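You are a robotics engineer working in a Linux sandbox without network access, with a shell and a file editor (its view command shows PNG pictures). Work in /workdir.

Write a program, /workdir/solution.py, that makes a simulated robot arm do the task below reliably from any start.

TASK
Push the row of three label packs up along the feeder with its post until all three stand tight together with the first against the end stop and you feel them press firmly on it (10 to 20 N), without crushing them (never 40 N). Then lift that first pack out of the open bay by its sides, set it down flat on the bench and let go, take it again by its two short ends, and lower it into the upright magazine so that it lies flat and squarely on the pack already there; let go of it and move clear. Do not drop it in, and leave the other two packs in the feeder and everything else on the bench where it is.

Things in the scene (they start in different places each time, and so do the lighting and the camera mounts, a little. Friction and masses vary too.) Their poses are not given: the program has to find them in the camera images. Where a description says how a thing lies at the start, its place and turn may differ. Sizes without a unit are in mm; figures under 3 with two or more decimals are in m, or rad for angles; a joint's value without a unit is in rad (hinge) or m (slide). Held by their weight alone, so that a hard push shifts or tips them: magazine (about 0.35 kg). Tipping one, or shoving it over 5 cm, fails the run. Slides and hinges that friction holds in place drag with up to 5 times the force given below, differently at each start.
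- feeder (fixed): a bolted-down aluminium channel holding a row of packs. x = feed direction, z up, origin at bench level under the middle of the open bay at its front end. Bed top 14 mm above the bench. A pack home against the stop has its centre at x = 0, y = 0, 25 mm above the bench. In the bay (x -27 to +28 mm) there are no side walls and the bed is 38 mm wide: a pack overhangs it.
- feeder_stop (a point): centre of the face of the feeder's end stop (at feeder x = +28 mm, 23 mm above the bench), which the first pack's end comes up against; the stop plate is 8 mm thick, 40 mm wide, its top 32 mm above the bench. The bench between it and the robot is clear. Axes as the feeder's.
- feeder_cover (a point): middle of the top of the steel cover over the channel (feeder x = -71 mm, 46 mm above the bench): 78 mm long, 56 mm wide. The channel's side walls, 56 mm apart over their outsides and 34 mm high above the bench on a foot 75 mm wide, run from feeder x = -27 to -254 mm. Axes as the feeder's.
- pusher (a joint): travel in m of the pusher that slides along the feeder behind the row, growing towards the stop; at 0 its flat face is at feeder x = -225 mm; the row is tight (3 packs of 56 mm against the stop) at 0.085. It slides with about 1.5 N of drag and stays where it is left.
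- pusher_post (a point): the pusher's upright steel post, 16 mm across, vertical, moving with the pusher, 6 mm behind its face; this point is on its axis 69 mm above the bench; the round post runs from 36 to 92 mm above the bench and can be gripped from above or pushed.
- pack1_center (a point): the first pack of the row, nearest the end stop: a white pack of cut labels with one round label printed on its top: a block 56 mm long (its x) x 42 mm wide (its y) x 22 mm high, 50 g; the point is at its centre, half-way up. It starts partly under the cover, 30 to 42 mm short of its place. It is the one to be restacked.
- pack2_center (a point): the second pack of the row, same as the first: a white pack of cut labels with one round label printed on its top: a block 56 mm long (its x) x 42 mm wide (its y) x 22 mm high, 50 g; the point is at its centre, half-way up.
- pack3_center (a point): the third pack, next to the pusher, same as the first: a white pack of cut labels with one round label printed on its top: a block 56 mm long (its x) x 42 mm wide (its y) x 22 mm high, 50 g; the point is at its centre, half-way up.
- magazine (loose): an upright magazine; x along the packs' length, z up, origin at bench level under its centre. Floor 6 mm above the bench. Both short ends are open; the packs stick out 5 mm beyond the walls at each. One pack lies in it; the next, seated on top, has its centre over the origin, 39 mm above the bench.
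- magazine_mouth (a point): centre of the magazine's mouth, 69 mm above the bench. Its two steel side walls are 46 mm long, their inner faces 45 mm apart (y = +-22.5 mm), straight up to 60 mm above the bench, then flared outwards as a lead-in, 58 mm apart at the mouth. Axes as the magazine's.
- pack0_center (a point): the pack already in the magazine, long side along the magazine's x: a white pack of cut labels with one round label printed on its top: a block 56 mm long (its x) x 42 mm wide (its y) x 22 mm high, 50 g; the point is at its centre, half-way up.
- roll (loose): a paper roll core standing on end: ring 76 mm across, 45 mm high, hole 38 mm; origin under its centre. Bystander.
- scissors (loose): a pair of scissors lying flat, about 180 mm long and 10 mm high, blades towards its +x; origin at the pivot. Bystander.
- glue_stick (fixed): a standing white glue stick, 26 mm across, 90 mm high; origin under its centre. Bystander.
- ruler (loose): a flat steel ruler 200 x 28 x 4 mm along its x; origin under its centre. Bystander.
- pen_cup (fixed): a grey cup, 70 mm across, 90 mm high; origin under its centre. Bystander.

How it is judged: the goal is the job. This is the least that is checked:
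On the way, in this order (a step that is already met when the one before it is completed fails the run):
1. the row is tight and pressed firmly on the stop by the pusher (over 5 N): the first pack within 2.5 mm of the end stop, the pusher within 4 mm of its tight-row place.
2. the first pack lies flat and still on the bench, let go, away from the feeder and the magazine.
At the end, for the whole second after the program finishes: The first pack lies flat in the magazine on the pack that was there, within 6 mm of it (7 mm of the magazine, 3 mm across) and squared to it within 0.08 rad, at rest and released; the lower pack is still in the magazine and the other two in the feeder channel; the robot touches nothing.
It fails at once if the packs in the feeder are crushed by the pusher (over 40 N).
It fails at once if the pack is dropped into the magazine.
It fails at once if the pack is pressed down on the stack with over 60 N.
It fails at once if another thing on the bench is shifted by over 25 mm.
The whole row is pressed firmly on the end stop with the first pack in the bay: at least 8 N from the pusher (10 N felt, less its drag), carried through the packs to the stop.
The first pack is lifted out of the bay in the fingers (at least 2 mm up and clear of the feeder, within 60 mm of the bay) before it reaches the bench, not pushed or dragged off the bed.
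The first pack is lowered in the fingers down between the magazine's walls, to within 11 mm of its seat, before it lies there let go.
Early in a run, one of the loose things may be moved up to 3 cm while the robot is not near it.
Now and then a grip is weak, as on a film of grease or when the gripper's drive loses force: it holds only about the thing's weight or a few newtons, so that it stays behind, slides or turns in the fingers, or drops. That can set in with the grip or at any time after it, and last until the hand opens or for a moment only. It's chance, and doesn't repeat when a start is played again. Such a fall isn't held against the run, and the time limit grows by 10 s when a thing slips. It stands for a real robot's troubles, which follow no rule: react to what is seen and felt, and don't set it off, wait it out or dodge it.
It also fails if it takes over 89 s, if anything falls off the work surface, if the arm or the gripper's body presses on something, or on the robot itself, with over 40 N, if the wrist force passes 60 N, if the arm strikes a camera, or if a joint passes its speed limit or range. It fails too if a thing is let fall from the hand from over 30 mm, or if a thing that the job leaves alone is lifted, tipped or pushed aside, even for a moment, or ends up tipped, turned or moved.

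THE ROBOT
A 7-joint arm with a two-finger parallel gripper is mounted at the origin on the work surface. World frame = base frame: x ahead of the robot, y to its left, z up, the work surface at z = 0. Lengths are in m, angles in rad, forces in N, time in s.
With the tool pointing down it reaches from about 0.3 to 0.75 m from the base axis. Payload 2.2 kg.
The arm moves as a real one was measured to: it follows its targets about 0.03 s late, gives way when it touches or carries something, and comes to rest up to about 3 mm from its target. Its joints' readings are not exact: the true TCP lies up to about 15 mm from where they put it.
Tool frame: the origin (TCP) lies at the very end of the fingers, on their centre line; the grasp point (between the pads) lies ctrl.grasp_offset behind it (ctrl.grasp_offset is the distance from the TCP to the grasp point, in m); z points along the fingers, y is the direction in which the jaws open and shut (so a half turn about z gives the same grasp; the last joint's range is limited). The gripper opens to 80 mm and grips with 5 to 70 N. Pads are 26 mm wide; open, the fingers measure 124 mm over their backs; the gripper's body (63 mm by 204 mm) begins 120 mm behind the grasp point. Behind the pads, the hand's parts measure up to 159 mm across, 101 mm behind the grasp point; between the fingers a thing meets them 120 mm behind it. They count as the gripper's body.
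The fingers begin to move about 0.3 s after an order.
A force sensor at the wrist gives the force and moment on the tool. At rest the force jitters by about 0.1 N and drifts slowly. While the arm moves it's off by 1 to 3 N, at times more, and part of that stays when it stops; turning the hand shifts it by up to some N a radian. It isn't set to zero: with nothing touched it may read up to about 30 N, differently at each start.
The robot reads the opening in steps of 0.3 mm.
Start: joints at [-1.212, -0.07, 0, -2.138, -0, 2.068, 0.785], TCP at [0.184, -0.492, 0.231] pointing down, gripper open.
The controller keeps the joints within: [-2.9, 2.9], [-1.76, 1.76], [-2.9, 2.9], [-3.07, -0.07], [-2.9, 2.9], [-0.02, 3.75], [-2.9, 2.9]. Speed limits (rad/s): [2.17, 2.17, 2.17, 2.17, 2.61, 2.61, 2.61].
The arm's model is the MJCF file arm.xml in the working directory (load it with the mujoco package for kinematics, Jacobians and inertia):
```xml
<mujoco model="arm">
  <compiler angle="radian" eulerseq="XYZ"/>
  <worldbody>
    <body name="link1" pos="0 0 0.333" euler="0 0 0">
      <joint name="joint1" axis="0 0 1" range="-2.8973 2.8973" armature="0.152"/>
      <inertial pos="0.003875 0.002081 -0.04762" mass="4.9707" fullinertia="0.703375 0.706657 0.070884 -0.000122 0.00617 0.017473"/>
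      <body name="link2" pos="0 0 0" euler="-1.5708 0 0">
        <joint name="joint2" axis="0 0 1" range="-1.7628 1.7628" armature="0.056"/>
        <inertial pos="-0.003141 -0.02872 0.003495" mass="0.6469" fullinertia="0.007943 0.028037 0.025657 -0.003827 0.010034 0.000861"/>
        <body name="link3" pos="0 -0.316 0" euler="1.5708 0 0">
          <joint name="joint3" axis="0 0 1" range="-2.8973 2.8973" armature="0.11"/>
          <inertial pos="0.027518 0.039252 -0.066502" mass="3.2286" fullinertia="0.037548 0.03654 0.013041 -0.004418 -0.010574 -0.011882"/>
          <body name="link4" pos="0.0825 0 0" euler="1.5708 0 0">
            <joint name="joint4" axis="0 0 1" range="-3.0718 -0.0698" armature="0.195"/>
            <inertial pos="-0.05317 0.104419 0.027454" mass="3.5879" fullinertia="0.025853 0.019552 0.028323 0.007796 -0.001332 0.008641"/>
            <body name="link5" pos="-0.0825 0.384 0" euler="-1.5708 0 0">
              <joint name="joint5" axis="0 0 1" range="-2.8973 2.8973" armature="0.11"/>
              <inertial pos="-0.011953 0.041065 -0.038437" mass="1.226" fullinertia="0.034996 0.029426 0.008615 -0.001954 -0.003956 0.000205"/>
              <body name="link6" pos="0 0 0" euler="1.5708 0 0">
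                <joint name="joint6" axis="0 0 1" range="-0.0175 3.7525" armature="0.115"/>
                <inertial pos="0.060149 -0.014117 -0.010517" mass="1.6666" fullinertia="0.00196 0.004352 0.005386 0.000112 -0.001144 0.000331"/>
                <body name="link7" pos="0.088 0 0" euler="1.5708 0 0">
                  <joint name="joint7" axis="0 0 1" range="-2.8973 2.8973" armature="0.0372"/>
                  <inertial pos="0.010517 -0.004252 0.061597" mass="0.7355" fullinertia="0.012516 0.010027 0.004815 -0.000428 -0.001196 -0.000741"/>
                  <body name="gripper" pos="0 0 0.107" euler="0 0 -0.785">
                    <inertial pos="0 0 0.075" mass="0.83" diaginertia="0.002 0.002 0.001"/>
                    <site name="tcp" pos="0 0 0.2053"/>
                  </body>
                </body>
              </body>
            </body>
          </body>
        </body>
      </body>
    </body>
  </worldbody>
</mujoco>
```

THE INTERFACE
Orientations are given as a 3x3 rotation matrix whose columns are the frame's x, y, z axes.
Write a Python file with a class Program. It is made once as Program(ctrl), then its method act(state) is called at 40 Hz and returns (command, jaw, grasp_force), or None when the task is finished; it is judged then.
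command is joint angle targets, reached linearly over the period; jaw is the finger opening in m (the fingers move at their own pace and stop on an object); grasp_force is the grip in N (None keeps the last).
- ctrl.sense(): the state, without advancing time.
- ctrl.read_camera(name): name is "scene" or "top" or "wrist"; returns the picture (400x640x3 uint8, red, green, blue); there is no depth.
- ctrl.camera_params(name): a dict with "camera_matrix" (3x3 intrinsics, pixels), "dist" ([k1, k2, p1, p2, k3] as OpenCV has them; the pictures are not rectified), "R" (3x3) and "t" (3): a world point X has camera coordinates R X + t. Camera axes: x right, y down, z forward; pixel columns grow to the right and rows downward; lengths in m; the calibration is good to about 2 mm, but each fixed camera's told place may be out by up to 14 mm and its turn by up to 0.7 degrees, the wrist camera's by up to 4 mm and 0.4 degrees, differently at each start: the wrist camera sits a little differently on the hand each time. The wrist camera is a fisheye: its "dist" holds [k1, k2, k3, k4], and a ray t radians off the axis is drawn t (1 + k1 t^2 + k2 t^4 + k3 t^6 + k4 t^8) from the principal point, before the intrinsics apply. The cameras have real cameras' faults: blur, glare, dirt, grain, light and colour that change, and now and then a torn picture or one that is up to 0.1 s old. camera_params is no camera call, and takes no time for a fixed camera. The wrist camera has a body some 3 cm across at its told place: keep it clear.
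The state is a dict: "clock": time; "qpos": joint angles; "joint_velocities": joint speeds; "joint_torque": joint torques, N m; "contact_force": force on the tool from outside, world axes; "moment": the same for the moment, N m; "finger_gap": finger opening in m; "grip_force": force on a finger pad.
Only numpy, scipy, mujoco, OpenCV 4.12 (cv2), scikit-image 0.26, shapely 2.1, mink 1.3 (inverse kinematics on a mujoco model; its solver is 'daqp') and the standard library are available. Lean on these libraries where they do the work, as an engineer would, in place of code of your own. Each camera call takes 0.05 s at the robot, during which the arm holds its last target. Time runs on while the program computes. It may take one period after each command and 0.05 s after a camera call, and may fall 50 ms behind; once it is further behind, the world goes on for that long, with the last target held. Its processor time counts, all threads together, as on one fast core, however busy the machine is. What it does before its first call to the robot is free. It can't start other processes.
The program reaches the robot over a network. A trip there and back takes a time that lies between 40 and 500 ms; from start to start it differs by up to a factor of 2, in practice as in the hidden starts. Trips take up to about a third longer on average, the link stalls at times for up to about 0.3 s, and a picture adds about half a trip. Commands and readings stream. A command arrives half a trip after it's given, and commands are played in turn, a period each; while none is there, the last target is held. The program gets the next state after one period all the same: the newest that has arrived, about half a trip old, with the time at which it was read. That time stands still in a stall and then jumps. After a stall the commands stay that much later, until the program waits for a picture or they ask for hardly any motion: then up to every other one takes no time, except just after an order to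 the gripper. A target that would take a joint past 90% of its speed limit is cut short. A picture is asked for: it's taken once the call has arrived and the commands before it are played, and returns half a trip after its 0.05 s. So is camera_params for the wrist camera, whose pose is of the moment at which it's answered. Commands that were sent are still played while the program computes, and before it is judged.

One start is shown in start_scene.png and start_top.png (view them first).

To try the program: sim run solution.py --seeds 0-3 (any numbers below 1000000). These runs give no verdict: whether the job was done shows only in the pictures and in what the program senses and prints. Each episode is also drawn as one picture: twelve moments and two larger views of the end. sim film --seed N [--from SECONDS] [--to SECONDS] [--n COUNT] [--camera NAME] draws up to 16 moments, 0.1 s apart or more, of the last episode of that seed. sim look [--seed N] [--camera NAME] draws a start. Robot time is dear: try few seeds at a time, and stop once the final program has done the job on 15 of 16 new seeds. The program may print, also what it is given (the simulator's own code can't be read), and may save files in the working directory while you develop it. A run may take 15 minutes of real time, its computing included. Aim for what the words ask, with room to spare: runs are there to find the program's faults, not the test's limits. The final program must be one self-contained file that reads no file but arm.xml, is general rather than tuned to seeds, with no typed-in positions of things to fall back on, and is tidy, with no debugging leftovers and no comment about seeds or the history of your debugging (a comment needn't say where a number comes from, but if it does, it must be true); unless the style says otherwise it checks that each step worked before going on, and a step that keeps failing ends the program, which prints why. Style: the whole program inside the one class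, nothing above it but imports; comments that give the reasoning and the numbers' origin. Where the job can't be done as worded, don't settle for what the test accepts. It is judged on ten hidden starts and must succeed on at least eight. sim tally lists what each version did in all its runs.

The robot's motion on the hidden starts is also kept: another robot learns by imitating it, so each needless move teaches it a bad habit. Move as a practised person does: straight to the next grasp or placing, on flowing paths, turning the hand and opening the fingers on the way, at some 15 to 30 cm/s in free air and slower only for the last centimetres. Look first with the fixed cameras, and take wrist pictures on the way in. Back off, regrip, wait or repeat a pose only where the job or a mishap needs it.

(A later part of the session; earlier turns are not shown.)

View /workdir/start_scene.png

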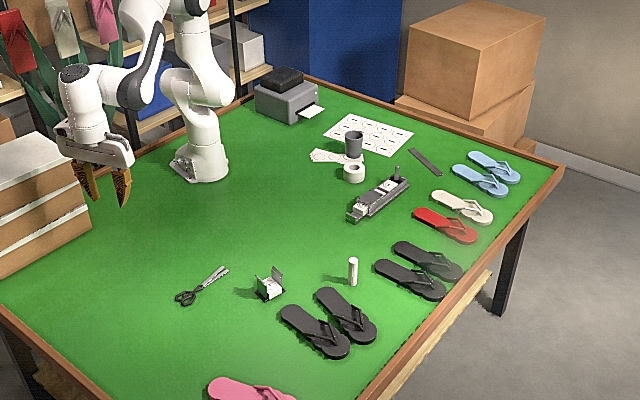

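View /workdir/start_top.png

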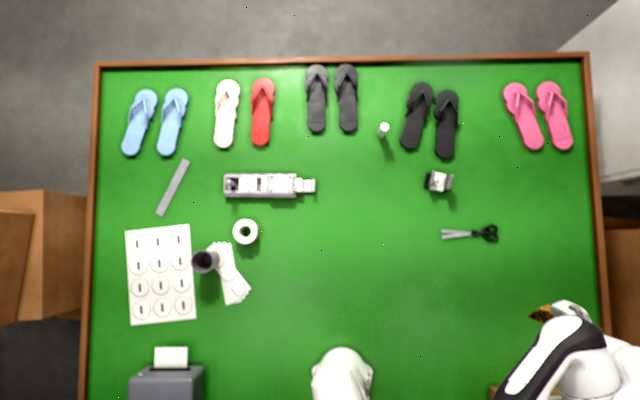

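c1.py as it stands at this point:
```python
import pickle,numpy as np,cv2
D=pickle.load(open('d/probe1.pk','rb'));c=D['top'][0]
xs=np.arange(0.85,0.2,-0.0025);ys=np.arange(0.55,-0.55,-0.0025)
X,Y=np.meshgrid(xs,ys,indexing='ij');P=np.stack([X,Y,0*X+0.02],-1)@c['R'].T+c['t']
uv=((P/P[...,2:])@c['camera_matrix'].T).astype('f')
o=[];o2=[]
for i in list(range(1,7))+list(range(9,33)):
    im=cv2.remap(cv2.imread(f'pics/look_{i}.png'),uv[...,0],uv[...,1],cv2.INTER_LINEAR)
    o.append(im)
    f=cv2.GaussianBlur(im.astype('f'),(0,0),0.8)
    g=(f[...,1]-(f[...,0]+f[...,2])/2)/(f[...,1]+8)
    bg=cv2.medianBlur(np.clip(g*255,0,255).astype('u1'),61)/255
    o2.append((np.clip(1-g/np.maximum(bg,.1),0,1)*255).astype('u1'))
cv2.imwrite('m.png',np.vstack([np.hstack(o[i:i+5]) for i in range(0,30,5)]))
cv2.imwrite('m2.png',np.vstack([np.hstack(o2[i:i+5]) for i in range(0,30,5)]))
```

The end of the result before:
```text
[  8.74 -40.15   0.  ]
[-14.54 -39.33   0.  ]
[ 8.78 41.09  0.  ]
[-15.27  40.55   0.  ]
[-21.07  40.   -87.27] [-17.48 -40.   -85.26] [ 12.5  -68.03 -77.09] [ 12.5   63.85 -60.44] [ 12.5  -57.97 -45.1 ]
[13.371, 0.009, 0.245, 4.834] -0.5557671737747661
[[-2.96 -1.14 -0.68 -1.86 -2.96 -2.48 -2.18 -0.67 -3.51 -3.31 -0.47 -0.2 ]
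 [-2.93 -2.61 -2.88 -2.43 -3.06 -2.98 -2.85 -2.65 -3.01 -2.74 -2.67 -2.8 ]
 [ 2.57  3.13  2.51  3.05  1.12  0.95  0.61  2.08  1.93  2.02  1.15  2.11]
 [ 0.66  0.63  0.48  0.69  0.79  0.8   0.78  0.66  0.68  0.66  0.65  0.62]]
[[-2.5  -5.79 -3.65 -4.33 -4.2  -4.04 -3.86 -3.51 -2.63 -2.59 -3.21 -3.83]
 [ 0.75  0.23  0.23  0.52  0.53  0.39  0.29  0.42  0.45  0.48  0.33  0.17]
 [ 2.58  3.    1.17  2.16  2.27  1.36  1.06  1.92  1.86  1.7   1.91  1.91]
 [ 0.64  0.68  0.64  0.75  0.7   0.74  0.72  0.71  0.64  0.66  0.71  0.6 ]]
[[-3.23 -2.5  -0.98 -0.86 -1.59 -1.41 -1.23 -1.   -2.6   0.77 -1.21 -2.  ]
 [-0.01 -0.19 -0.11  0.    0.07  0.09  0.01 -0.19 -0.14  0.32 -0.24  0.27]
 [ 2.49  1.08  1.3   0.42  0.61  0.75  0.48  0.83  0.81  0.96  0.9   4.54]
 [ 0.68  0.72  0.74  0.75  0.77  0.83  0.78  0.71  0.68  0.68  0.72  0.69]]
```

```bash
cd /workdir; cat > solution.py <<'E'
from collections import deque
from types import SimpleNamespace

import cv2
import mink
import mujoco
import numpy as np
from scipy.spatial.transform import Rotation


class Program:
    """Feeds a row of label packs to the stop and restacks the first one in the magazine.

    The top camera gives rough places. Each approach then stops once for a wrist picture, to which the
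    known shapes are fitted. That puts things in the frame of the joint readings, so the readings' error
    (up to 15 mm) drops out. Contact heights and the push are found by feel. The job is one generator,
    job(), which yields once per control period. A hand pose is (x, y, z, yaw), fingers pointing down.
    """

    DT = 0.025
    LENGTH, WIDTH, HEIGHT = 0.056, 0.042, 0.022  # a pack
    OPEN, GRIP = 0.080, 25.0  # 25 N is fifty times a pack's weight
    FAST, NEAR, CREEP = 0.28, 0.10, 0.018  # m/s: in free air, for the last centimetres, into contact
    TURN = 1.5  # rad/s; joint 7 may do 2.61, but also has to undo joint 1
    DEPTH = 0.005  # the tips reach this far below a pack's centre, and so stay 6 mm off what it lies on
    CLEAR = 0.105  # the tallest things on the bench (post, glue stick, cup) end at 90 to 92 mm
    BUMP, TOUCH = 8.0, 3.5  # N; the sensor is off by 1 to 3 N in motion, and by less when creeping
    GOOD = 0.45  # share of a shape's edges that must be found in a picture
    TRIES = 4
    EDGE, BRIGHT, LINE = range(3)  # any step in colour; a step with white on its left; a thin dark line
    CELL = 0.005  # of the bench map

    class Stuck(Exception):
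        """A step keeps failing."""

    def __init__(self, ctrl):
        self.ctrl = ctrl
        cv2.setNumThreads(1)
        self.model = mujoco.MjModel.from_xml_path("arm.xml")
        self.data = mujoco.MjData(self.model)
        self.ik = mink.Configuration(self.model)
        self.reach_task = mink.FrameTask("tcp", "site", position_cost=1.0, orientation_cost=0.5)
        # The spare freedom is used up by keeping joint 3 at zero, with the elbow up.
        self.elbow_task = mink.PostureTask(self.model, np.array([0, 0, 0.01, 0, 0, 0, 0]))
        self.elbow_task.set_target(np.zeros(7))
        # The big joints ring at about 18 rad/s (measured). Speed ramps one period long (0.35 s) leave
        # that unexcited; a second, shorter average softens the ramps' ends.
        self.ramp = np.convolve(np.ones(14) / 14, np.ones(8) / 8)
        self.build_shapes()

        self.state = ctrl.sense()
        self.ik.update(self.state["qpos"])
        tool = self.tool()
        self.pose = np.r_[tool[:3, 3], self.heading(tool)]
        self.trail = deque([self.pose], maxlen=8)
        self.forces = deque([self.state["contact_force"]], maxlen=6)
        self.trim = np.zeros(4)
        self.jaw = self.OPEN
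        self.held = None  # the pack's pose in the tool frame
        self.span = 0.0  # its size between the fingers
        self.steps = self.job()

    def act(self, state):
        self.state = state
        self.forces.append(state["contact_force"])
        try:
            next(self.steps)
        except StopIteration:
            return None
        except self.Stuck as reason:
            print(f"Stopped: {reason}.")
            return None
        self.trail.append(self.pose)
        self.reach_task.set_target(mink.SE3.from_matrix(self.hand_frame(self.pose + self.trim)))
        for _ in range(2):
            step = mink.solve_ik(self.ik, [self.reach_task, self.elbow_task], 1.0, "daqp", damping=1e-6)
            self.ik.integrate_inplace(step, 1.0)
        return self.ik.q, self.jaw, self.GRIP

    # ------------------------------------------------------------------ the job

    def job(self):
        yield from self.survey()
        pack = yield from self.feed_row()
        rested = False  # whether the pack has lain on the bench yet
        for _ in range(2 * self.TRIES):
            by_ends = rested or not self.in_bay(pack)
            if (yield from self.grasp(pack, by_ends)):
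                if by_ends and (rested or self.on_bench(pack)):
                    rested = True
                    outcome = yield from self.stack()
                    if outcome == "done":
                        print("The pack lies on the stack.")
                        return
                if self.holding():
                    pack = yield from self.set_down()
                    if pack is not None:
                        rested = True
                        continue
            pack = yield from self.find_lost_pack()
        raise self.Stuck("the pack keeps getting away")

    def feed_row(self):
        """Press the row on the stop; returns the first pack's pose, seen from above the bay."""
        for _ in range(self.TRIES):
            pressed = yield from self.push()
            yaw = self.wrist_yaw(self.heading(self.feeder) + np.pi, self.feeder[:3, 3])
            above = self.at(self.feeder, (-0.01, 0, 0.085), yaw)
            self.jaw = self.OPEN
            yield from self.move((self.raised(self.feeder[2, 3] + self.CLEAR + 0.005), 0.18),
                                 (self.at(self.feeder, (-0.07, 0, self.CLEAR + 0.005), (self.pose[3] + yaw) / 2), self.FAST),
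                                 (above, self.FAST))
            home = self.feeder @ self.frame(0, 0, 0.025)
            view, pack = yield from self.look(lambda v: self.locate(v, self.pack_shape, home, 0.02, lifts=(-0.006, 0.006)))
            if pack is None:
                continue
            self.check_mount(view)
            feeder = self.locate(view, self.feeder_shape, pack @ self.frame(0, 0, -0.025), 0.012)
            self.feeder = self.feeder if feeder is None else feeder
            # The push has already shown that the row is tight; the picture guards against a gross error.
            if pressed and abs(self.local(self.feeder, pack[:3, 3])[0]) < 0.005:
                return pack
        raise self.Stuck("the row does not come up tight against the stop")

    def push(self):
        """Push the post with the inner face of a fully open finger, which needs no grip. True if pressed home."""
        # At the pusher's zero the post's back is at x = -239 mm, so with the TCP at -207 the rear finger
        # comes down 8 mm behind that. With the row tight the post is at -146 and the TCP 32 mm ahead of it.
        start, tight, height = -0.207, -0.114, 0.060
        yaw = self.wrist_yaw(self.heading(self.feeder) + np.pi / 2, self.feeder[:3, 3])
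        # Looking from 3 cm short keeps the fingers off the feeder in the picture.
        above = self.at(self.feeder, (start, 0, self.CLEAR + 0.025), yaw, back=0.03)
        yield from self.move((self.raised(above[2]), self.FAST), (above, self.FAST))
        view, feeder = yield from self.look(lambda v: self.locate(
            v, self.feeder_shape, self.feeder, 0.045, turns=(-0.04, 0, 0.04), lifts=(-0.012, -0.004, 0.004, 0.012)))
        if feeder is None:
            raise self.Stuck("the wrist camera cannot find the feeder")
        self.check_mount(view)
        # What the top camera had wrong about the feeder it has wrong about the rest, too.
        error = self.frame(*(feeder - self.feeder)[:3, 3])
        self.feeder, self.magazine, self.bench = feeder, error @ self.magazine, error @ self.bench

        yaw = self.square_yaw(feeder, np.pi / 2)
        axis, zero = feeder[:3, 0], self.force(6)

        def felt():
            return -(self.force() - zero) @ axis

        def blocked():
            return self.force()[2] - zero[2] > self.BUMP or felt() > 14

        yield from self.move((self.at(feeder, (start, 0, self.CLEAR + 0.005), yaw), 0.15),
                             (self.at(feeder, (start - 0.002, 0, height + 0.012), yaw), 0.15),
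                             (self.at(feeder, (start + 0.02, 0, height), yaw), self.NEAR),
                             (self.at(feeder, (tight - 0.008, 0, height), yaw), self.NEAR),
                             (self.at(feeder, (tight, 0, height), yaw), 0.025), stop=blocked, run_on=True)
        # The pusher's drag (1.5 to 7.5 N) does not reach the stop. Aim so that both the felt force and
        # the force on the stop are between 10 and 20 N.
        goal, steady = np.clip(felt() + 12, 15.5, 18), 0
        for _ in range(round(5 / self.DT)):
            # The arm gives about 1 mm per 1.5 N and the reading is some 0.2 s late: hence the low gain.
            self.pose = self.pose + np.r_[axis, 0] * np.clip(0.0018 * (goal - felt()), -0.02, 0.025) * self.DT
            steady = steady + 1 if abs(felt() - goal) < 1.5 else 0
            if steady >= 10 or self.local(feeder, self.pose[:3])[0] > tight + 0.035:
                break
            yield
        reached = self.local(feeder, self.tool()[:3, 3])[0]
        yield from self.move((self.at(feeder, (reached - 0.008, 0, height), yaw), 0.08), run_on=True)
        return steady >= 10 and abs(reached - tight) < 0.012

    def grasp(self, pack, by_ends):
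        """Come down on the pack from the pose it was seen from and close. True if it is firmly in the fingers."""
        self.span = self.LENGTH if by_ends else self.WIDTH
        yaw = self.square_yaw(pack, np.pi / 2 if by_ends else 0)
        goal = np.r_[pack[:3, 3] - (0, 0, self.DEPTH), yaw]
        zero = self.force(6)
        self.jaw = min(self.span + 0.026, self.OPEN)
        over = goal + (0, 0, min(0.04, self.pose[2] - goal[2]), 0)
        # The fingers start 0.3 s after their order, so it is given just before the hand arrives.
        bumped = yield from self.move((over, 0.18), (goal, self.NEAR), close=True,
                                      stop=lambda: self.force()[2] - zero[2] > self.BUMP)
        if bumped:
            return False
        yield from self.wait(1.5, lambda: self.state["grip_force"] > 0.6 * self.GRIP
                             or self.state["finger_gap"] < self.span - 0.006)
        self.held = np.linalg.inv(self.tool()) @ pack
        self.held[1, 3] = 0  # the fingers centre it
        return self.holding() and self.state["grip_force"] > 0.3 * self.GRIP

    def set_down(self):
        """Lay the held pack on a free patch of bench and turn the hand for its ends. Returns its pose, or None."""
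        spot, height = self.free_spot()
        # The hand ends up across the magazine. Apart from the quarter turn between the two grips, the
        # turn needed for that is shared between the two carries.
        rest = self.magazine_yaw(spot) - self.pose[3]
        quarter = np.copysign(np.pi / 2, rest) if self.span == self.WIDTH else 0.0
        yaw = self.pose[3] + (rest - quarter) / 2
        under = self.held[2, 3] + self.HEIGHT / 2  # how far the pack's underside is beyond the tips
        down = np.r_[spot - (0, 0, under * -1), yaw]
        top = max(down[2] + height, self.pose[2])
        zero = self.force(6)

        def landed():
            low = self.tool()[2, 3] < down[2] + 0.025
            return not self.holding() or low and self.force()[2] - zero[2] > self.TOUCH

        yield from self.move((self.raised(top), 0.12), (np.r_[down[:2], max(top - 0.015, down[2] + 0.035), yaw], self.FAST),
                             (down + (0, 0, 0.009, 0), 0.12), (down - (0, 0, 0.015, 0), self.CREEP), stop=landed)
        if not self.holding():
            return None
        pack = self.level(self.tool() @ self.held)
        yield from self.release(self.OPEN)
        yield from self.move((self.raised(self.pose[2] + 0.025), 0.15),
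                             (np.r_[pack[:2, 3], self.pose[2] + 0.045, yaw + quarter], self.FAST))
        _, pack = yield from self.look(lambda v: self.locate(
            v, self.pack_shape, pack, 0.02, turns=(-0.15, 0, 0.15), lifts=(-0.008, 0)))
        return pack

    def stack(self):
        """Carry the pack to the magazine, lower it on the stack, let go and check the result."""
        if not (yield from self.sight_magazine()):
            return "lost"
        seat = self.magazine @ self.frame(0, 0, 0.039)
        yaw = self.square_yaw(seat, np.pi / 2)
        goal = np.r_[seat[:3, 3] - self.hand_frame((0, 0, 0, yaw))[:3, :3] @ self.held[:3, 3], yaw]
        zero = self.force(6)

        def landed():
            limit = self.TOUCH if self.tool()[2, 3] < goal[2] + 0.012 else self.BUMP
            return not self.holding() or self.force()[2] - zero[2] > limit

        # The pack's underside meets the mouth 41 mm above its seat, and the straight walls at 32 mm.
        yield from self.move((goal + (0, 0, 0.062, 0), 0.15), (goal + (0, 0, 0.034, 0), 0.045),
                             (goal + (0, 0, 0.008, 0), 0.06), (goal - (0, 0, 0.014, 0), self.CREEP), stop=landed)
        if not self.holding():
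            return "lost"
        if self.tool()[2, 3] > goal[2] + 0.009:
            print("The pack caught on the way down; taking it out again.")
            return "caught"
        yield from self.release(self.LENGTH + 0.018)
        yield from self.move((self.raised(goal[2] + 0.045), 0.15), (self.raised(goal[2] + 0.08), self.FAST))
        _, pack = yield from self.look(lambda v: self.locate(
            v, self.stacked_shape, seat, 0.015, turns=(-0.1, 0, 0.1), lifts=(-0.005, 0.005)))
        if pack is None:
            return "lost"
        off = abs(self.local(seat, pack[:3, 3]))
        squared = abs(np.sin(self.heading(pack) - self.heading(seat))) < 0.07
        return "done" if squared and np.all(off < (0.005, 0.006, 0.010)) else "lost"

    def sight_magazine(self):
        """Carry the pack to just short of the magazine and find both in one picture, so that the camera's
        mounting error is the same in both and cancels. False if the pack is lost or no longer sits well."""
        back = 0.06  # from here the camera looks straight down between the walls, past the pack
        for _ in range(self.TRIES):
            above = self.at(self.magazine, (0, 0, self.CLEAR), self.magazine_yaw(self.pose[:3]), back)
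            way = above - self.pose
            share = min(0.5, 0.05 / (np.linalg.norm(way[:2]) + 1e-6))
            climbed = np.r_[self.pose[:2] + share * way[:2], above[2], self.pose[3] + share * way[3]]
            lift = 0.015 if self.clearance(self.pose[:2]) > 0.08 else max(way[2] - 0.01, 0)
            if (yield from self.move((self.pose + (0, 0, lift, 0), 0.15), (climbed, self.FAST), (above, self.FAST),
                                     stop=lambda: not self.holding())):
                return False
            view, magazine = yield from self.look(lambda v: self.locate(
                v, self.magazine_shape, self.magazine, 0.05, turns=np.arange(-12, 12) * np.pi / 24))
            if not self.holding():
                return False
            if magazine is None:
                back += 0.03
                continue
            moved, self.magazine = self.magazine, magazine
            x, y, _ = self.local(view.tool, magazine[:3, 3])
            if x > 0.035 and abs(y) < 0.05 and abs(np.cos(self.heading(magazine) - self.pose[3])) < 0.5:
                return self.check_grip(view)
        raise self.Stuck("the wrist camera cannot find the magazine")

    def check_grip(self, view):
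        """Measure how the pack sits in the fingers. False if it has turned, or hangs by its edge."""
        view.blockers = view.blockers[:1]
        pack = self.locate(view, self.pack_shape, self.level(view.tool @ self.held), 0.012, lifts=(0, -0.008), tilt=0.1)
        if pack is None:
            return False
        self.held = np.linalg.inv(view.tool) @ pack
        # Rolled by 0.145 rad, a 42 x 22 mm pack would fill the 45 mm between the walls.
        return abs(pack[2, 1]) < 0.09 and self.held[2, 3] < 0.005

    def find_lost_pack(self):
        """Open the hand, rise, and look for the pack around the place where it got away."""
        print("The pack is not where it should be; looking for it.")
        place = self.tool()[:3, 3]
        self.held = None
        yield from self.release(self.OPEN)
        for rise in (0.0, 0.06):
            above = np.r_[place[:2], self.bench[2, 3] + self.CLEAR + 0.01 + rise, self.pose[3]]
            yield from self.move((self.raised(above[2]), 0.18), (above, self.FAST))
            _, pack = yield from self.look(lambda v: self.locate_anywhere(v, place, 0.11 + rise))
            if pack is None:
                continue
            # Seen from afar or askew, it gets a second look from where the hand will come down.
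            yaw = self.square_yaw(pack, 0 if self.in_bay(pack) else np.pi / 2)
            over = np.r_[pack[:2, 3], above[2] - rise, yaw]
            if np.linalg.norm(over - above) < 0.04:
                return pack
            yield from self.move((over, self.FAST))
            _, pack = yield from self.look(lambda v: self.locate_anywhere(v, pack[:3, 3], 0.02))
            if pack is not None:
                return pack
        raise self.Stuck("the pack is nowhere to be seen lying flat")

    def release(self, opening):
        """Take the load off and open the fingers."""
        self.held, self.jaw = None, opening
        yield from self.move((self.raised(self.tool()[2, 3]), 0.05), brief=True)
        if not (yield from self.wait(2.0, lambda: self.state["finger_gap"] > self.span + 0.003)):
            raise self.Stuck("the fingers do not open")

    def holding(self):
        return self.held is not None and abs(self.state["finger_gap"] - self.span) < 0.005

    def in_bay(self, pack):
        x, y, z = self.local(self.feeder, pack[:3, 3])
        return abs(x) < 0.035 and abs(y) < 0.035 and z > 0.018

    def on_bench(self, pack):
        return pack[2, 3] - self.bench[2, 3] < 0.022 and self.clearance(pack[:2, 3]) > 0.08

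    # ------------------------------------------------------------------ choosing places and turns

    def clearance(self, xy):
        return self.sample(self.room, self.cells(np.reshape(xy, (1, 1, 2))))[0, 0]

    def cells(self, xy):
        return (xy - self.bench[:2, 3]) / self.CELL + (np.array(self.room.shape[::-1]) - 1) / 2

    def free_spot(self):
        """The free patch of bench that makes the way to the magazine shortest, and how high to carry to it."""
        rows, cols = np.indices(self.room.shape)
        xy = (np.dstack([cols, rows]) - self.cells(np.zeros(2))) * self.CELL
        here, radius = self.pose[:2], np.linalg.norm(xy, axis=2)
        way = 1.2 * np.linalg.norm(xy - here, axis=2) + np.linalg.norm(xy - self.magazine[:2, 3], axis=2)
        # The open fingers sweep a radius of 62 mm; 105 mm leaves room for the map's error.
        cost = way + 20 * np.maximum(0.105 - self.room, 0) + 20 * np.maximum(abs(radius - 0.51) - 0.15, 0)
        spot = xy.reshape(-1, 2)[np.argmin(cost)]
        if self.clearance(spot) < 0.075:
            raise self.Stuck("there is no free patch of bench")
        # A low carry (the feeder's cover is 46 mm high) makes for a short fall, if the way is free.
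        free = self.sample(self.room_loose, self.cells(np.linspace(here, spot, 20)[None])).min() > 0.05
        return np.r_[spot, self.bench[2, 3]], 0.055 if free else self.CLEAR

    def wrist_yaw(self, yaw, place):
        """That yaw if joint 7 can take it there, else the same grasp half a turn away."""
        bearing = np.arctan2(place[1], place[0])
        joint = (np.pi / 4 + bearing - yaw + np.pi) % (2 * np.pi) - np.pi  # with joints 3 and 5 at zero
        if abs(joint) > 2.7:
            joint -= np.copysign(np.pi, joint)
        return np.pi / 4 + bearing - joint

    def square_yaw(self, thing, offset):
        """The yaw nearest the hand's that is turned by offset from the thing's x axis."""
        turn = (self.heading(thing) + offset - self.pose[3] + np.pi / 2) % np.pi - np.pi / 2
        return self.wrist_yaw(self.pose[3] + turn, thing[:3, 3])

    def magazine_yaw(self, origin):
        """Jaws along the magazine, with the camera leading on the way there from origin."""
        side = np.copysign(np.pi / 2, -self.local(self.magazine, origin)[1])
        return self.wrist_yaw(self.heading(self.magazine) + side, self.magazine[:3, 3])

    # ------------------------------------------------------------------ motion

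    def move(self, *legs, stop=None, close=False, run_on=False, brief=False):
        """Follow (pose, speed) legs as one flowing motion. Returns True if stop() cut it short."""
        corners, times = [self.pose], [0.0]
        for pose, speed in legs:
            step = pose - corners[-1]
            times.append(times[-1] + max(np.linalg.norm(step[:3]) / speed, abs(step[3]) / self.TURN, 1e-6))
            corners.append(pose)
        ramp = np.ones(4) / 4 if brief else self.ramp
        clock = np.arange(2 - len(ramp), times[-1] / self.DT + len(ramp)) * self.DT
        path = np.transpose([np.convolve(np.interp(clock, times, axis), ramp, "valid") for axis in np.transpose(corners)])
        for i, pose in enumerate(path):
            if stop and stop():
                yield from self.brake()
                return True
            if close and len(path) - i <= 12:
                self.jaw = 0.0
            self.pose = pose
            self.correct()
            yield
        return False

    def brake(self):
        step = self.trail[-1] - self.trail[-2]
        for share in np.linspace(1, 0, int(np.linalg.norm(step[:3]) / self.DT ** 2) + 2)[1:-1]:  # 1 m/s^2
            self.pose = self.pose + share * step
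            yield

    def correct(self):
        """Joint friction leaves the hand a millimetre or two off its line: trim that out while it goes straight down."""
        drift = self.pose - self.trail[0]
        if np.linalg.norm(drift[:2]) < 0.0015 and drift[2] < -0.002:
            self.trim[:2] = np.clip(self.trim[:2] + 0.08 * (self.pose[:2] - self.tool()[:2, 3]), -0.003, 0.003)
        elif np.linalg.norm(drift[:2]) > 0.01:
            self.trim *= 0.9

    def wait(self, seconds, until=lambda: False):
        for _ in range(round(seconds / self.DT)):
            if until():
                return True
            yield
        return False

    def force(self, count=2):
        return np.mean(list(self.forces)[-count:], axis=0)

    def tool(self):
        """The tool frame by the latest joint readings."""
        self.data.qpos[:] = self.state["qpos"]
        mujoco.mj_kinematics(self.model, self.data)
        site, T = self.data.site("tcp"), np.eye(4)
        T[:3, :3], T[:3, 3] = site.xmat.reshape(3, 3), site.xpos
        return T

    # ------------------------------------------------------------------ geometry

    @staticmethod
    def frame(x, y, z, yaw=0.0):
        c, s = np.cos(yaw), np.sin(yaw)
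        return np.array([[c, -s, 0, x], [s, c, 0, y], [0, 0, 1, z], [0, 0, 0, 1.0]])

    def hand_frame(self, pose):
        return self.frame(*pose) @ np.diag([1.0, -1, -1, 1])

    def level(self, T):
        return self.frame(*T[:3, 3], self.heading(T))

    @staticmethod
    def heading(T):
        return np.arctan2(T[1, 0], T[0, 0])

    @staticmethod
    def carry(T, points):
        return np.asarray(points) @ T[:3, :3].T + T[:3, 3]

    @staticmethod
    def local(T, points):
        return (points - T[:3, 3]) @ T[:3, :3]

    def at(self, T, point, yaw, back=0.0):
        """The hand pose at a point of frame T, or short of it by back, with the camera ahead."""
        return np.r_[self.carry(T, point) - back * np.array([np.cos(yaw), np.sin(yaw), 0]), yaw]

    def raised(self, z):
        return np.r_[self.pose[:2], max(z, self.pose[2]), self.pose[3]]

    # ------------------------------------------------------------------ shapes (mm)

    @staticmethod
    def trace(corners, kind, step=3.0):
        """Rows of (point, direction, kind) along a polyline."""
        rows = []
        for a, b in zip(np.array(corners[:-1], float), np.array(corners[1:], float)):
            length = np.linalg.norm(b - a)
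            n = max(1, round(length / step))
            rows += [[*(a + (b - a) * (i + 0.5) / n) / 1000, *(b - a) / length, kind] for i in range(n)]
        return rows

    @staticmethod
    def shape(rows, boxes, level):
        """Edges to look for, boxes (pairs of corners) that may hide them, and the height of the main ones."""
        rows = np.array(rows)
        return SimpleNamespace(points=rows[:, :3], along=rows[:, 3:6], kind=rows[:, 6], level=level / 1000,
                               boxes=np.reshape(boxes, (-1, 2, 3)) / 1000)

    def build_shapes(self):
        """Sizes are the task's. The label, the screws, the foot, the rear wall and the thickness of the
        magazine's walls were measured in wrist pictures."""
        trace = self.trace

        def rectangle(x0, x1, y, z):
            return [(x0, -y, z), (x1, -y, z), (x1, y, z), (x0, y, z), (x0, -y, z)]

        def pack(z):
            ring = [(19 * np.cos(a), 19 * np.sin(a), z) for a in np.linspace(0, 2 * np.pi, 51)]
            return (trace(rectangle(-28, 28, 21, z), self.BRIGHT) + trace(ring, self.LINE)
                    + trace([(-4.5, 0, z), (4.5, 0, z)], self.LINE, 1.0))

        def walls(z):
            return [corner for s in (-1, 1) for corner in
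                    [(-23, 22.5 * s, z), (23, 25 * s, z + 61), (-23, 26 * s, z + 63), (23, 30 * s, z + 67)]]

        self.pack_shape = self.shape(pack(11), [(-28, -21, -11), (28, 21, 11)], 11)
        self.stacked_shape = self.shape(pack(11), walls(-39), 11)

        rows = pack(28)
        for s in (-1, 1):
            rows += trace([(-23, 25 * s, 60), (-23, 31.5 * s, 68), (23, 31.5 * s, 68), (23, 25 * s, 60)], self.EDGE)
        self.magazine_shape = self.shape(rows, walls(0), 28)

        rows = trace(rectangle(-110, -32, 28, 46), self.EDGE) + trace(rectangle(28, 36, 20, 32), self.EDGE)
        rows += trace([(-112, 28, 34), (-258, 28, 34), (-258, -28, 34), (-112, -28, 34)], self.EDGE, 6)
        rows += trace(rectangle(-258, -24, 37.5, 12), self.EDGE, 6)
        for x in (-100.25, -41.75):
            for y in (-22, 22):  # a screw is a dark dot: a line both ways, and a sure mark, so it counts sixfold
                rows += 6 * (trace([(x - 1, y, 47), (x + 1, y, 47)], self.LINE) + trace([(x, y - 1, 47), (x, y + 1, 47)], self.LINE))
        self.feeder_shape = self.shape(rows, [(-258, -28, 0), (-27, 28, 34), (-110, -28, 0), (-32, 28, 46),
                                              (28, -20, 0), (36, 20, 32)], 40)

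        # The outline of the open fingertips in the tool frame, also measured in wrist pictures.
        rows = []
        for s in (-1, 1):
            rows += trace([(12.5, 57 * s, -43), (9.5, 41.5 * s, 0)], self.EDGE, 1.5)
            rows += trace([(9.5, 40 * s, 0), (-14.5, 40 * s, 0), (-17, 40 * s, -40)], self.EDGE, 1.5)
        self.tips_shape = self.shape(rows, [], 0)

    # ------------------------------------------------------------------ the top camera

    def survey(self):
        """Rough poses of the feeder and the magazine, and a map of the free bench, from the top camera."""
        told = self.camera("wrist")
        self.lens, self.mount, self.mount_checked = told, np.linalg.inv(self.tool()) @ told.pose, False
        top = self.camera("top")
        for _ in range(self.TRIES):
            if self.read_bench(top, self.ctrl.read_camera("top")):
                return
            yield
        raise self.Stuck("the top camera cannot find the feeder and the magazine")

    def camera(self, name):
        told, T = self.ctrl.camera_params(name), np.eye(4)
        T[:3, :3], T[:3, 3] = told["R"], told["t"]
        return SimpleNamespace(pose=np.linalg.inv(T), K=np.array(told["camera_matrix"], float),
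                               dist=np.array(told["dist"], float), blockers=[])

    def read_bench(self, view, picture):
        self.bench, size = self.frame(0.52, 0, 0), (152, 256)  # the map covers the arm's reach ahead of it
        rgb = self.flatten(view, cv2.GaussianBlur(picture.astype(np.float32), (0, 0), 0.8),
                           self.bench @ self.frame(0, 0, 0.025), size, self.CELL)
        # Glare and shadow change slowly, so a thing is whatever is less green than its surroundings.
        white = (rgb[..., 0] + rgb[..., 2]) / 2
        green = np.clip((rgb[..., 1] - white) / (rgb[..., 1] + 8), 0, 1)
        around = cv2.medianBlur((255 * green).astype(np.uint8), 35) / np.float32(255)
        things = np.clip(1 - green / np.maximum(around, 0.1), 0, 1)
        rows, cols = np.indices(things.shape)
        xy = (np.dstack([cols, rows]) - (np.array(size) - 1) / 2) * self.CELL + self.bench[:2, 3]
        in_reach = abs(np.linalg.norm(xy, axis=2) - 0.54) < 0.25

        def feeder_outline(x, y, grow=0.0):
            """About its middle, 111 mm behind the bay."""
            return ((abs(x + 0.030) < 0.117 + grow) & (abs(y) < 0.036 + grow)
                    | (abs(x) < 0.147 + grow) & (abs(y) < 0.020 + grow))

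        def match(yaw):
            x, y = np.meshgrid(*[np.arange(-34, 35) * self.CELL] * 2)
            u, v = x * np.cos(yaw) + y * np.sin(yaw), y * np.cos(yaw) - x * np.sin(yaw)
            body = feeder_outline(u, v)
            rim = feeder_outline(u, v, 0.022) & ~body
            score = cv2.filter2D(things, -1, body / body.sum() - rim / rim.sum()) * in_reach
            return score.max(), yaw, xy.reshape(-1, 2)[score.argmax()]

        rough = max(map(match, np.arange(40) * np.pi / 20), key=lambda m: m[0])[1]
        fit, yaw, middle = max(map(match, rough + np.arange(-4, 5) * 0.02), key=lambda m: m[0])
        middle = self.frame(*middle, 0, yaw)
        self.feeder = middle @ self.frame(0.111, 0, 0)
        u, v = np.moveaxis((xy - middle[:2, 3]) @ middle[:2, :2], 2, 0)
        loose = things * ~feeder_outline(u, v, 0.015)

        # The magazine is a patch some 60 mm across and white in the middle (the roll and the cup are dark there).
        def mean(image, inner, outer):
            r = np.hypot(*np.mgrid[-12:13, -12:13]) * self.CELL
            ring = (r >= inner) & (r < outer)
            return cv2.filter2D(image, -1, ring / ring.sum())

        bright = mean(white, 0, 0.014) / (cv2.dilate(white, np.ones((13, 13))) + 10)
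        score = (mean(loose, 0, 0.029) - mean(things, 0.042, 0.056)) * np.minimum(bright / 0.65, 1) * in_reach
        place = xy.reshape(-1, 2)[score.argmax()]
        view.tone = self.tone(picture)
        found = self.search(view, self.magazine_shape, self.frame(*place, 0), 0.012, np.arange(-12, 12) * np.pi / 24, (0,))
        if fit < 0.5 or score.max() < 0.35 or not found:
            return False
        self.magazine = found[0]

        def distance(mask):
            return cv2.distanceTransform((~mask).astype(np.uint8), cv2.DIST_L2, 5) * self.CELL

        # Any loose thing may yet be moved by 3 cm.
        self.room_loose = distance(cv2.blur(loose, (3, 3)) > 0.4) - 0.03
        self.room = np.minimum(self.room_loose, distance(feeder_outline(u, v)))
        self.dbg = fit, score.max()
        return True

    # ------------------------------------------------------------------ the wrist camera

    def look(self, find):
        """Take a wrist picture at rest; take another if find(view) gives None (it may be torn or dazzled)."""
        for _ in range(3):
            yield from self.wait(0.1)
            picture = self.ctrl.read_camera("wrist")
            self.state = self.ctrl.sense()
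            view = self.wrist_view(picture)
            found = find(view)
            if found is not None:
                break
        return view, found

    def wrist_view(self, picture):
        tool, half = self.tool(), self.state["finger_gap"] / 2
        # Each finger as three boxes, thickening towards the hand, then the hand's body.
        hand = [[(-0.016, s * half, z), (0.012, s * (half + thick), -0.12)]
                for s in (-1, 1) for z, thick in ((0, 0.005), (-0.012, 0.012), (-0.03, 0.022))]
        blockers = [(tool, np.array(hand + [[(-0.032, -0.102, -0.12), (0.032, 0.102, -0.2)]]))]
        if self.holding():
            blockers.append((tool @ self.held, self.pack_shape.boxes * 1.1))
        return SimpleNamespace(tool=tool, pose=tool @ self.mount, K=self.lens.K, dist=self.lens.dist,
                               tone=self.tone(picture), blockers=blockers)

    def check_mount(self, view):
        """The camera may sit 4 mm off its told place. The fingers are symmetric, so they show the sideways part."""
        if self.mount_checked:
            return
        bare = SimpleNamespace(**{**vars(view), "pose": self.mount, "blockers": []})
        tips, quality = self.refine(bare, self.tips_shape, np.eye(4), (0.003, 0.003, 0.003, 1e-4, 1e-4, 0.005), (6, 4, 2, 1.5))
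        if quality > 0.55:
            self.mount, self.mount_checked = self.frame(0, -tips[1, 3], 0) @ self.mount, True

    def locate(self, view, shape, guess, reach, turns=(0.0,), lifts=(0.0,), tilt=0.005):
        """The shape's pose near the guess, or None."""
        spread = (0.01, 0.01, 0.01, tilt, 0.005, 0.1)
        fits = [self.refine(view, shape, T, spread) for T in self.search(view, shape, guess, reach, turns, lifts)]
        if not fits:
            return None
        T, quality = self.refine(view, shape, max(fits, key=lambda fit: fit[1])[0], spread, (1.5, 1.5))
        self.quality = quality
        if quality < self.GOOD:
            return None
        return T if tilt > 0.01 else self.level(T)

    def locate_anywhere(self, view, place, reach):
        return None

    def project(self, view, points):
        local = np.ascontiguousarray(self.local(view.pose, points)).reshape(-1, 1, 3)
        lens = cv2.fisheye if len(view.dist) == 4 else cv2
        return lens.projectPoints(local, np.zeros(3), np.zeros(3), view.K, view.dist)[0].reshape(*points.shape[:-1], 2)

    @staticmethod
    def sample(image, pixels):
        return cv2.remap(image, pixels.astype(np.float32), None, cv2.INTER_LINEAR, borderMode=cv2.BORDER_REPLICATE)

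    def flatten(self, view, image, T, size, pitch):
        """The image redrawn on T's xy plane about its origin. Every fourth cell is projected, the rest interpolated."""
        x, y = np.meshgrid(*[(np.arange(-1, n // 4 + 1) - (n // 4 - 1) / 2) * 4 * pitch for n in size])
        pixels = self.project(view, self.carry(T, np.dstack([x, y, 0 * x])))
        return self.sample(image, cv2.resize(pixels, None, fx=4, fy=4)[4:-4, 4:-4])

    @staticmethod
    def tone(picture):
        """Two log channels: red and blue, in which white and steel stand out from the bench and its shadows; and green."""
        rgb = picture.astype(np.float32)
        return np.log(cv2.GaussianBlur(np.dstack([(rgb[..., 0] + rgb[..., 2]) / 2, rgb[..., 1]]), (0, 0), 0.6) + 30)

    def visible(self, view, shape, T):
        """Which of the shape's points are in the picture, and behind neither its own body nor the hand."""
        points = self.carry(T, shape.points)
        pixels = self.project(view, points)
        seen = np.all((pixels > 6) & (pixels < (633, 393)), axis=1)
        for where, boxes in [(T, shape.boxes)] + view.blockers:
            start = self.local(where, points)[:, None, None]
            t = (boxes - start) / (self.local(where, view.pose[:3, 3]) - start + 1e-12)
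            enter, leave = t.min(axis=2).max(axis=2), t.max(axis=2).min(axis=2)
            seen &= ~np.any(leave > np.maximum(enter, 0) + 0.002, axis=1)
        return seen

    def search(self, view, shape, guess, reach, turns, lifts):
        """The three best poses within reach of the guess: the shape's edges correlated with the picture's."""
        pitch = 0.0015
        plane = guess @ self.frame(0, 0, shape.level)
        eye = self.local(plane, view.pose[:3, 3])
        drawings = []
        for move in [self.frame(0, 0, lift, turn) for turn in turns for lift in lifts]:
            seen = self.visible(view, shape, guess @ move)
            if seen.sum() > 20:
                ends = self.carry(move, np.stack([shape.points, shape.points + 0.001 * shape.along])[:, seen]) - (0, 0, shape.level)
                here, ahead = eye[:2] + (ends[..., :2] - eye[:2]) * eye[2] / (eye[2] - ends[..., 2:])
                normal = np.arctan2((ahead - here)[:, 0], (here - ahead)[:, 1])
                drawings.append((move, here / pitch, normal, shape.kind[seen]))
        if not drawings:
            return []
        margin = int(reach / pitch)
        half = (np.max([abs(d[1]).max(axis=0) for d in drawings], axis=0).astype(int) + margin + 6) // 2 * 2
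        maps = self.edge_maps(self.flatten(view, view.tone, plane, 2 * half, pitch))
        windows = np.lib.stride_tricks.sliding_window_view(maps, (2 * margin + 1,) * 2, axis=(1, 2))
        found = []
        for move, cells, normal, kind in drawings:
            col, row = (np.rint(cells + half - 0.5).astype(int) - margin).T
            angle, k = np.where(kind == self.BRIGHT, normal, 2 * normal).astype(np.float32), 2 * kind.astype(int)
            score = np.tensordot(np.cos(angle), windows[k, row, col], 1) + np.tensordot(np.sin(angle), windows[k + 1, row, col], 1)
            _, best, _, (i, j) = cv2.minMaxLoc(score / len(k))
            found.append((best, guess @ self.frame((i - margin) * pitch, (j - margin) * pitch, 0) @ move))
        return [T for _, T in sorted(found, key=lambda f: -f[0])[:3]]

    @staticmethod
    def edge_maps(tone):
        """For each kind of edge, the cosine and sine of its normal (of twice the angle where the side
        does not matter). Strengths saturate, so that a faint edge counts nearly as much as a glaring one."""
        tone = cv2.GaussianBlur(tone, (0, 0), 0.5)
        gx, gy = (cv2.Sobel(tone, -1, *d) / 8 for d in ((1, 0), (0, 1)))
        gxx, gyy, gxy = (cv2.Sobel(tone[..., 0], -1, *d) / 4 for d in ((2, 0), (0, 2), (1, 1)))
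        edge = np.stack([(gx * gx - gy * gy).sum(2), 2 * (gx * gy).sum(2)]) / ((gx * gx + gy * gy).sum(2) + 0.05 ** 2)
        bright = np.stack([gx[..., 0], gy[..., 0]]) / (np.hypot(gx[..., 0], gy[..., 0]) + 0.08)
        line = np.stack([gxx - gyy, 2 * gxy]) * (gxx + gyy > 0) / (np.hypot(gxx - gyy, 2 * gxy) + 0.03)
        return np.stack([cv2.GaussianBlur(m, (0, 0), 0.7) for m in (*edge, *bright, *line)])

    def refine(self, view, shape, start, spread, reaches=(3.0, 2.0, 1.5)):
        """Pull the shape onto the picture's edges, looking so many pixels to each side in turn. spread is
        the shift and turn to be expected on its own axes. Returns the pose and the share of edges found."""
        spread, x = np.array(spread), np.zeros(6)

        def posed(x):
            step = np.eye(4)
            step[:3, :3], step[:3, 3] = Rotation.from_rotvec(x[3:] * spread[3:]).as_matrix(), x[:3] * spread[:3]
            return start @ step

        seen = self.visible(view, shape, start)
        if seen.sum() < 20:
            return start, 0.0
        points, along, kind = shape.points[seen], shape.along[seen], shape.kind[seen]
        for reach in reaches:
            pixels, ahead = self.project(view, self.carry(posed(x), np.stack([points, points + 0.001 * along])))
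            tangent = (ahead - pixels) / np.linalg.norm(ahead - pixels, axis=1, keepdims=True)
            normal = tangent[:, ::-1] * (1, -1)
            miss, weight = self.nearest_edges(view, pixels, tangent, normal, kind, reach)
            nudged = self.project(view, np.stack([self.carry(posed(x + d), points) for d in 0.01 * np.eye(6)]))
            slopes, trust = ((nudged - pixels) * normal).sum(axis=2).T / 0.01, weight
            for _ in range(5):  # least squares, reweighted so that stray edges lose their say
                step = np.linalg.solve((slopes.T * trust) @ slopes + 2 * np.eye(6), (slopes.T * trust) @ miss - 2 * x)
                left = miss - slopes @ step
                trust = weight / (1 + (left / (0.4 * reach)) ** 2)
            x = x + step
        self.last = (pixels + normal * (miss - left)[:, None], weight * (abs(left) < 0.8), kind, left)
        return posed(x), float(np.mean(weight * (abs(left) < 0.8)))

    def nearest_edges(self, view, pixels, tangent, normal, kind, reach):
        """For each pixel, how far along its normal the best edge of its kind lies, and how sure that is (0 to 1)."""
        offsets = np.arange(-reach - 1.5, reach + 1.6, 0.25)
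        across = pixels[:, None] + offsets[:, None] * normal[:, None]
        profile = sum(np.exp(self.sample(view.tone, across + k * tangent[:, None])) for k in (-1, 0, 1))
        profile /= profile.mean(axis=1, keepdims=True)
        slope = profile[:, 9:-3] - profile[:, 3:-9]
        dip = np.minimum(profile[:, 12:, 0], profile[:, :-12, 0]) - profile[:, 6:-6, 0]
        response = np.choose(kind.astype(int)[:, None], [np.linalg.norm(slope, axis=2), slope[..., 0], 4 * dip])
        offsets, middle = offsets[7:-7], response[:, 1:-1]
        peaks = np.maximum(middle, 0) * (middle > response[:, :-2]) * (middle >= response[:, 2:])
        pick = np.argmax(np.sqrt(peaks) / (1 + (offsets / reach) ** 2), axis=1)
        strength = peaks[np.arange(len(pick)), pick]
        return offsets[pick], strength ** 2 / (strength ** 2 + 0.06 ** 2)
E
cat > t5.py <<'E'
import pickle,time,numpy as np,cv2,glob
from types import SimpleNamespace as NS
import solution
p=solution.Program.__new__(solution.Program);p.build_shapes()
c=pickle.load(open('d/probe1.pk','rb'))['top'][0];p.ctrl=NS(camera_params=lambda n:c);o=[]
for i in list(range(1,7))+list(range(9,33)):
    im=cv2.imread(f'pics/look_{i}.png');v=p.camera('top');t=time.process_time();ok=p.read_bench(v,im[...,::-1].copy());t=time.process_time()-t
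    if ok:
        p.pose=np.r_[p.feeder[:3,3],0];s,h=p.free_spot()
        for sh,T in((p.feeder_shape,p.feeder),(p.magazine_shape,p.magazine)):
            for u in p.project(v,p.carry(T,sh.points[::2])):im[int(u[1]+.5),int(u[0]+.5)]=(0,0,255)
        cv2.circle(im,tuple(p.project(v,s[None])[0].astype(int)),10,(255,0,255),2)
    print(i,ok,np.round(p.dbg,2),round(np.degrees(p.heading(p.feeder))),round(np.degrees(p.heading(p.magazine))),s.round(2),h,round(t,2))
    o.append(im[100:320,160:540])
cv2.imwrite('m.png',np.vstack([np.hstack(o[i:i+5]) for i in range(0,30,5)]))
E
OMP_NUM_THREADS=1 python t5.py
```

View /workdir/m.png

```text
1 True [0.85 0.93] -78 15 [0.54 0.   0.  ] 0.055 1.05
2 True [0.84 0.89] -103 -7 [ 0.52 -0.08  0.  ] 0.055 0.72
3 True [0.86 0.91] -90 -23 [ 0.49 -0.14  0.  ] 0.055 0.73
4 True [0.87 0.93] -103 7 [ 0.54 -0.06  0.  ] 0.055 0.78
5 True [0.85 0.95] -97 7 [0.52 0.03 0.  ] 0.055 0.73
6 True [0.83 0.92] -96 7 [ 0.55 -0.23  0.  ] 0.055 1.08
9 True [0.86 0.92] -100 -15 [ 0.58 -0.01  0.  ] 0.055 1.07
10 True [0.82 0.9 ] -84 15 [ 0.41 -0.04  0.  ] 0.055 1.08
11 True [0.86 0.91] -81 -7 [ 0.48 -0.08  0.  ] 0.055 1.08
12 True [0.88 0.96] -102 -15 [ 0.4  -0.12  0.  ] 0.055 1.1
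13 True [0.84 0.92] -105 23 [ 0.34 -0.2   0.  ] 0.055 1.09
14 True [0.82 0.88] -101 0 [0.5  0.03 0.  ] 0.055 1.08
15 True [0.83 0.94] -97 -15 [ 0.41 -0.01  0.  ] 0.055 1.09
16 True [0.84 0.93] -82 0 [ 0.47 -0.17  0.  ] 0.055 1.09
17 True [0.86 0.93] -106 -15 [ 0.39 -0.01  0.  ] 0.055 1.09
18 True [0.85 0.78] -95 -15 [ 0.54 -0.17  0.  ] 0.055 1.07
19 True [0.81 0.9 ] -96 -15 [ 0.59 -0.09  0.  ] 0.055 0.81
20 True [0.86 0.95] -105 -23 [ 0.51 -0.05  0.  ] 0.055 0.7
21 True [0.84 0.88] -103 -23 [ 0.48 -0.13  0.  ] 0.055 0.7
22 True [0.86 0.96] -90 -7 [ 0.38 -0.04  0.  ] 0.055 0.69
23 True [0.86 0.81] -102 -7 [ 0.51 -0.1   0.  ] 0.055 0.68
24 True [0.84 0.93] -87 -7 [ 0.54 -0.08  0.  ] 0.055 0.69
25 True [0.86 0.9 ] -103 -30 [ 0.38 -0.05  0.  ] 0.055 0.71
26 True [0.84 0.89] -92 7 [ 0.37 -0.05  0.  ] 0.055 0.7
27 True [0.87 0.94] -93 -7 [ 0.46 -0.13  0.  ] 0.055 0.95
28 True [0.87 0.97] -87 -15 [0.5  0.02 0.  ] 0.055 0.73
29 True [0.86 0.94] -98 7 [ 0.38 -0.04  0.  ] 0.055 0.96
30 True [0.87 0.93] -106 -23 [ 0.5  -0.05  0.  ] 0.055 0.68
31 True [0.8  0.82] -97 15 [ 0.55 -0.04  0.  ] 0.055 0.67
32 True [0.83 0.91] -87 -15 [ 0.59 -0.11  0.  ] 0.055 0.67
```

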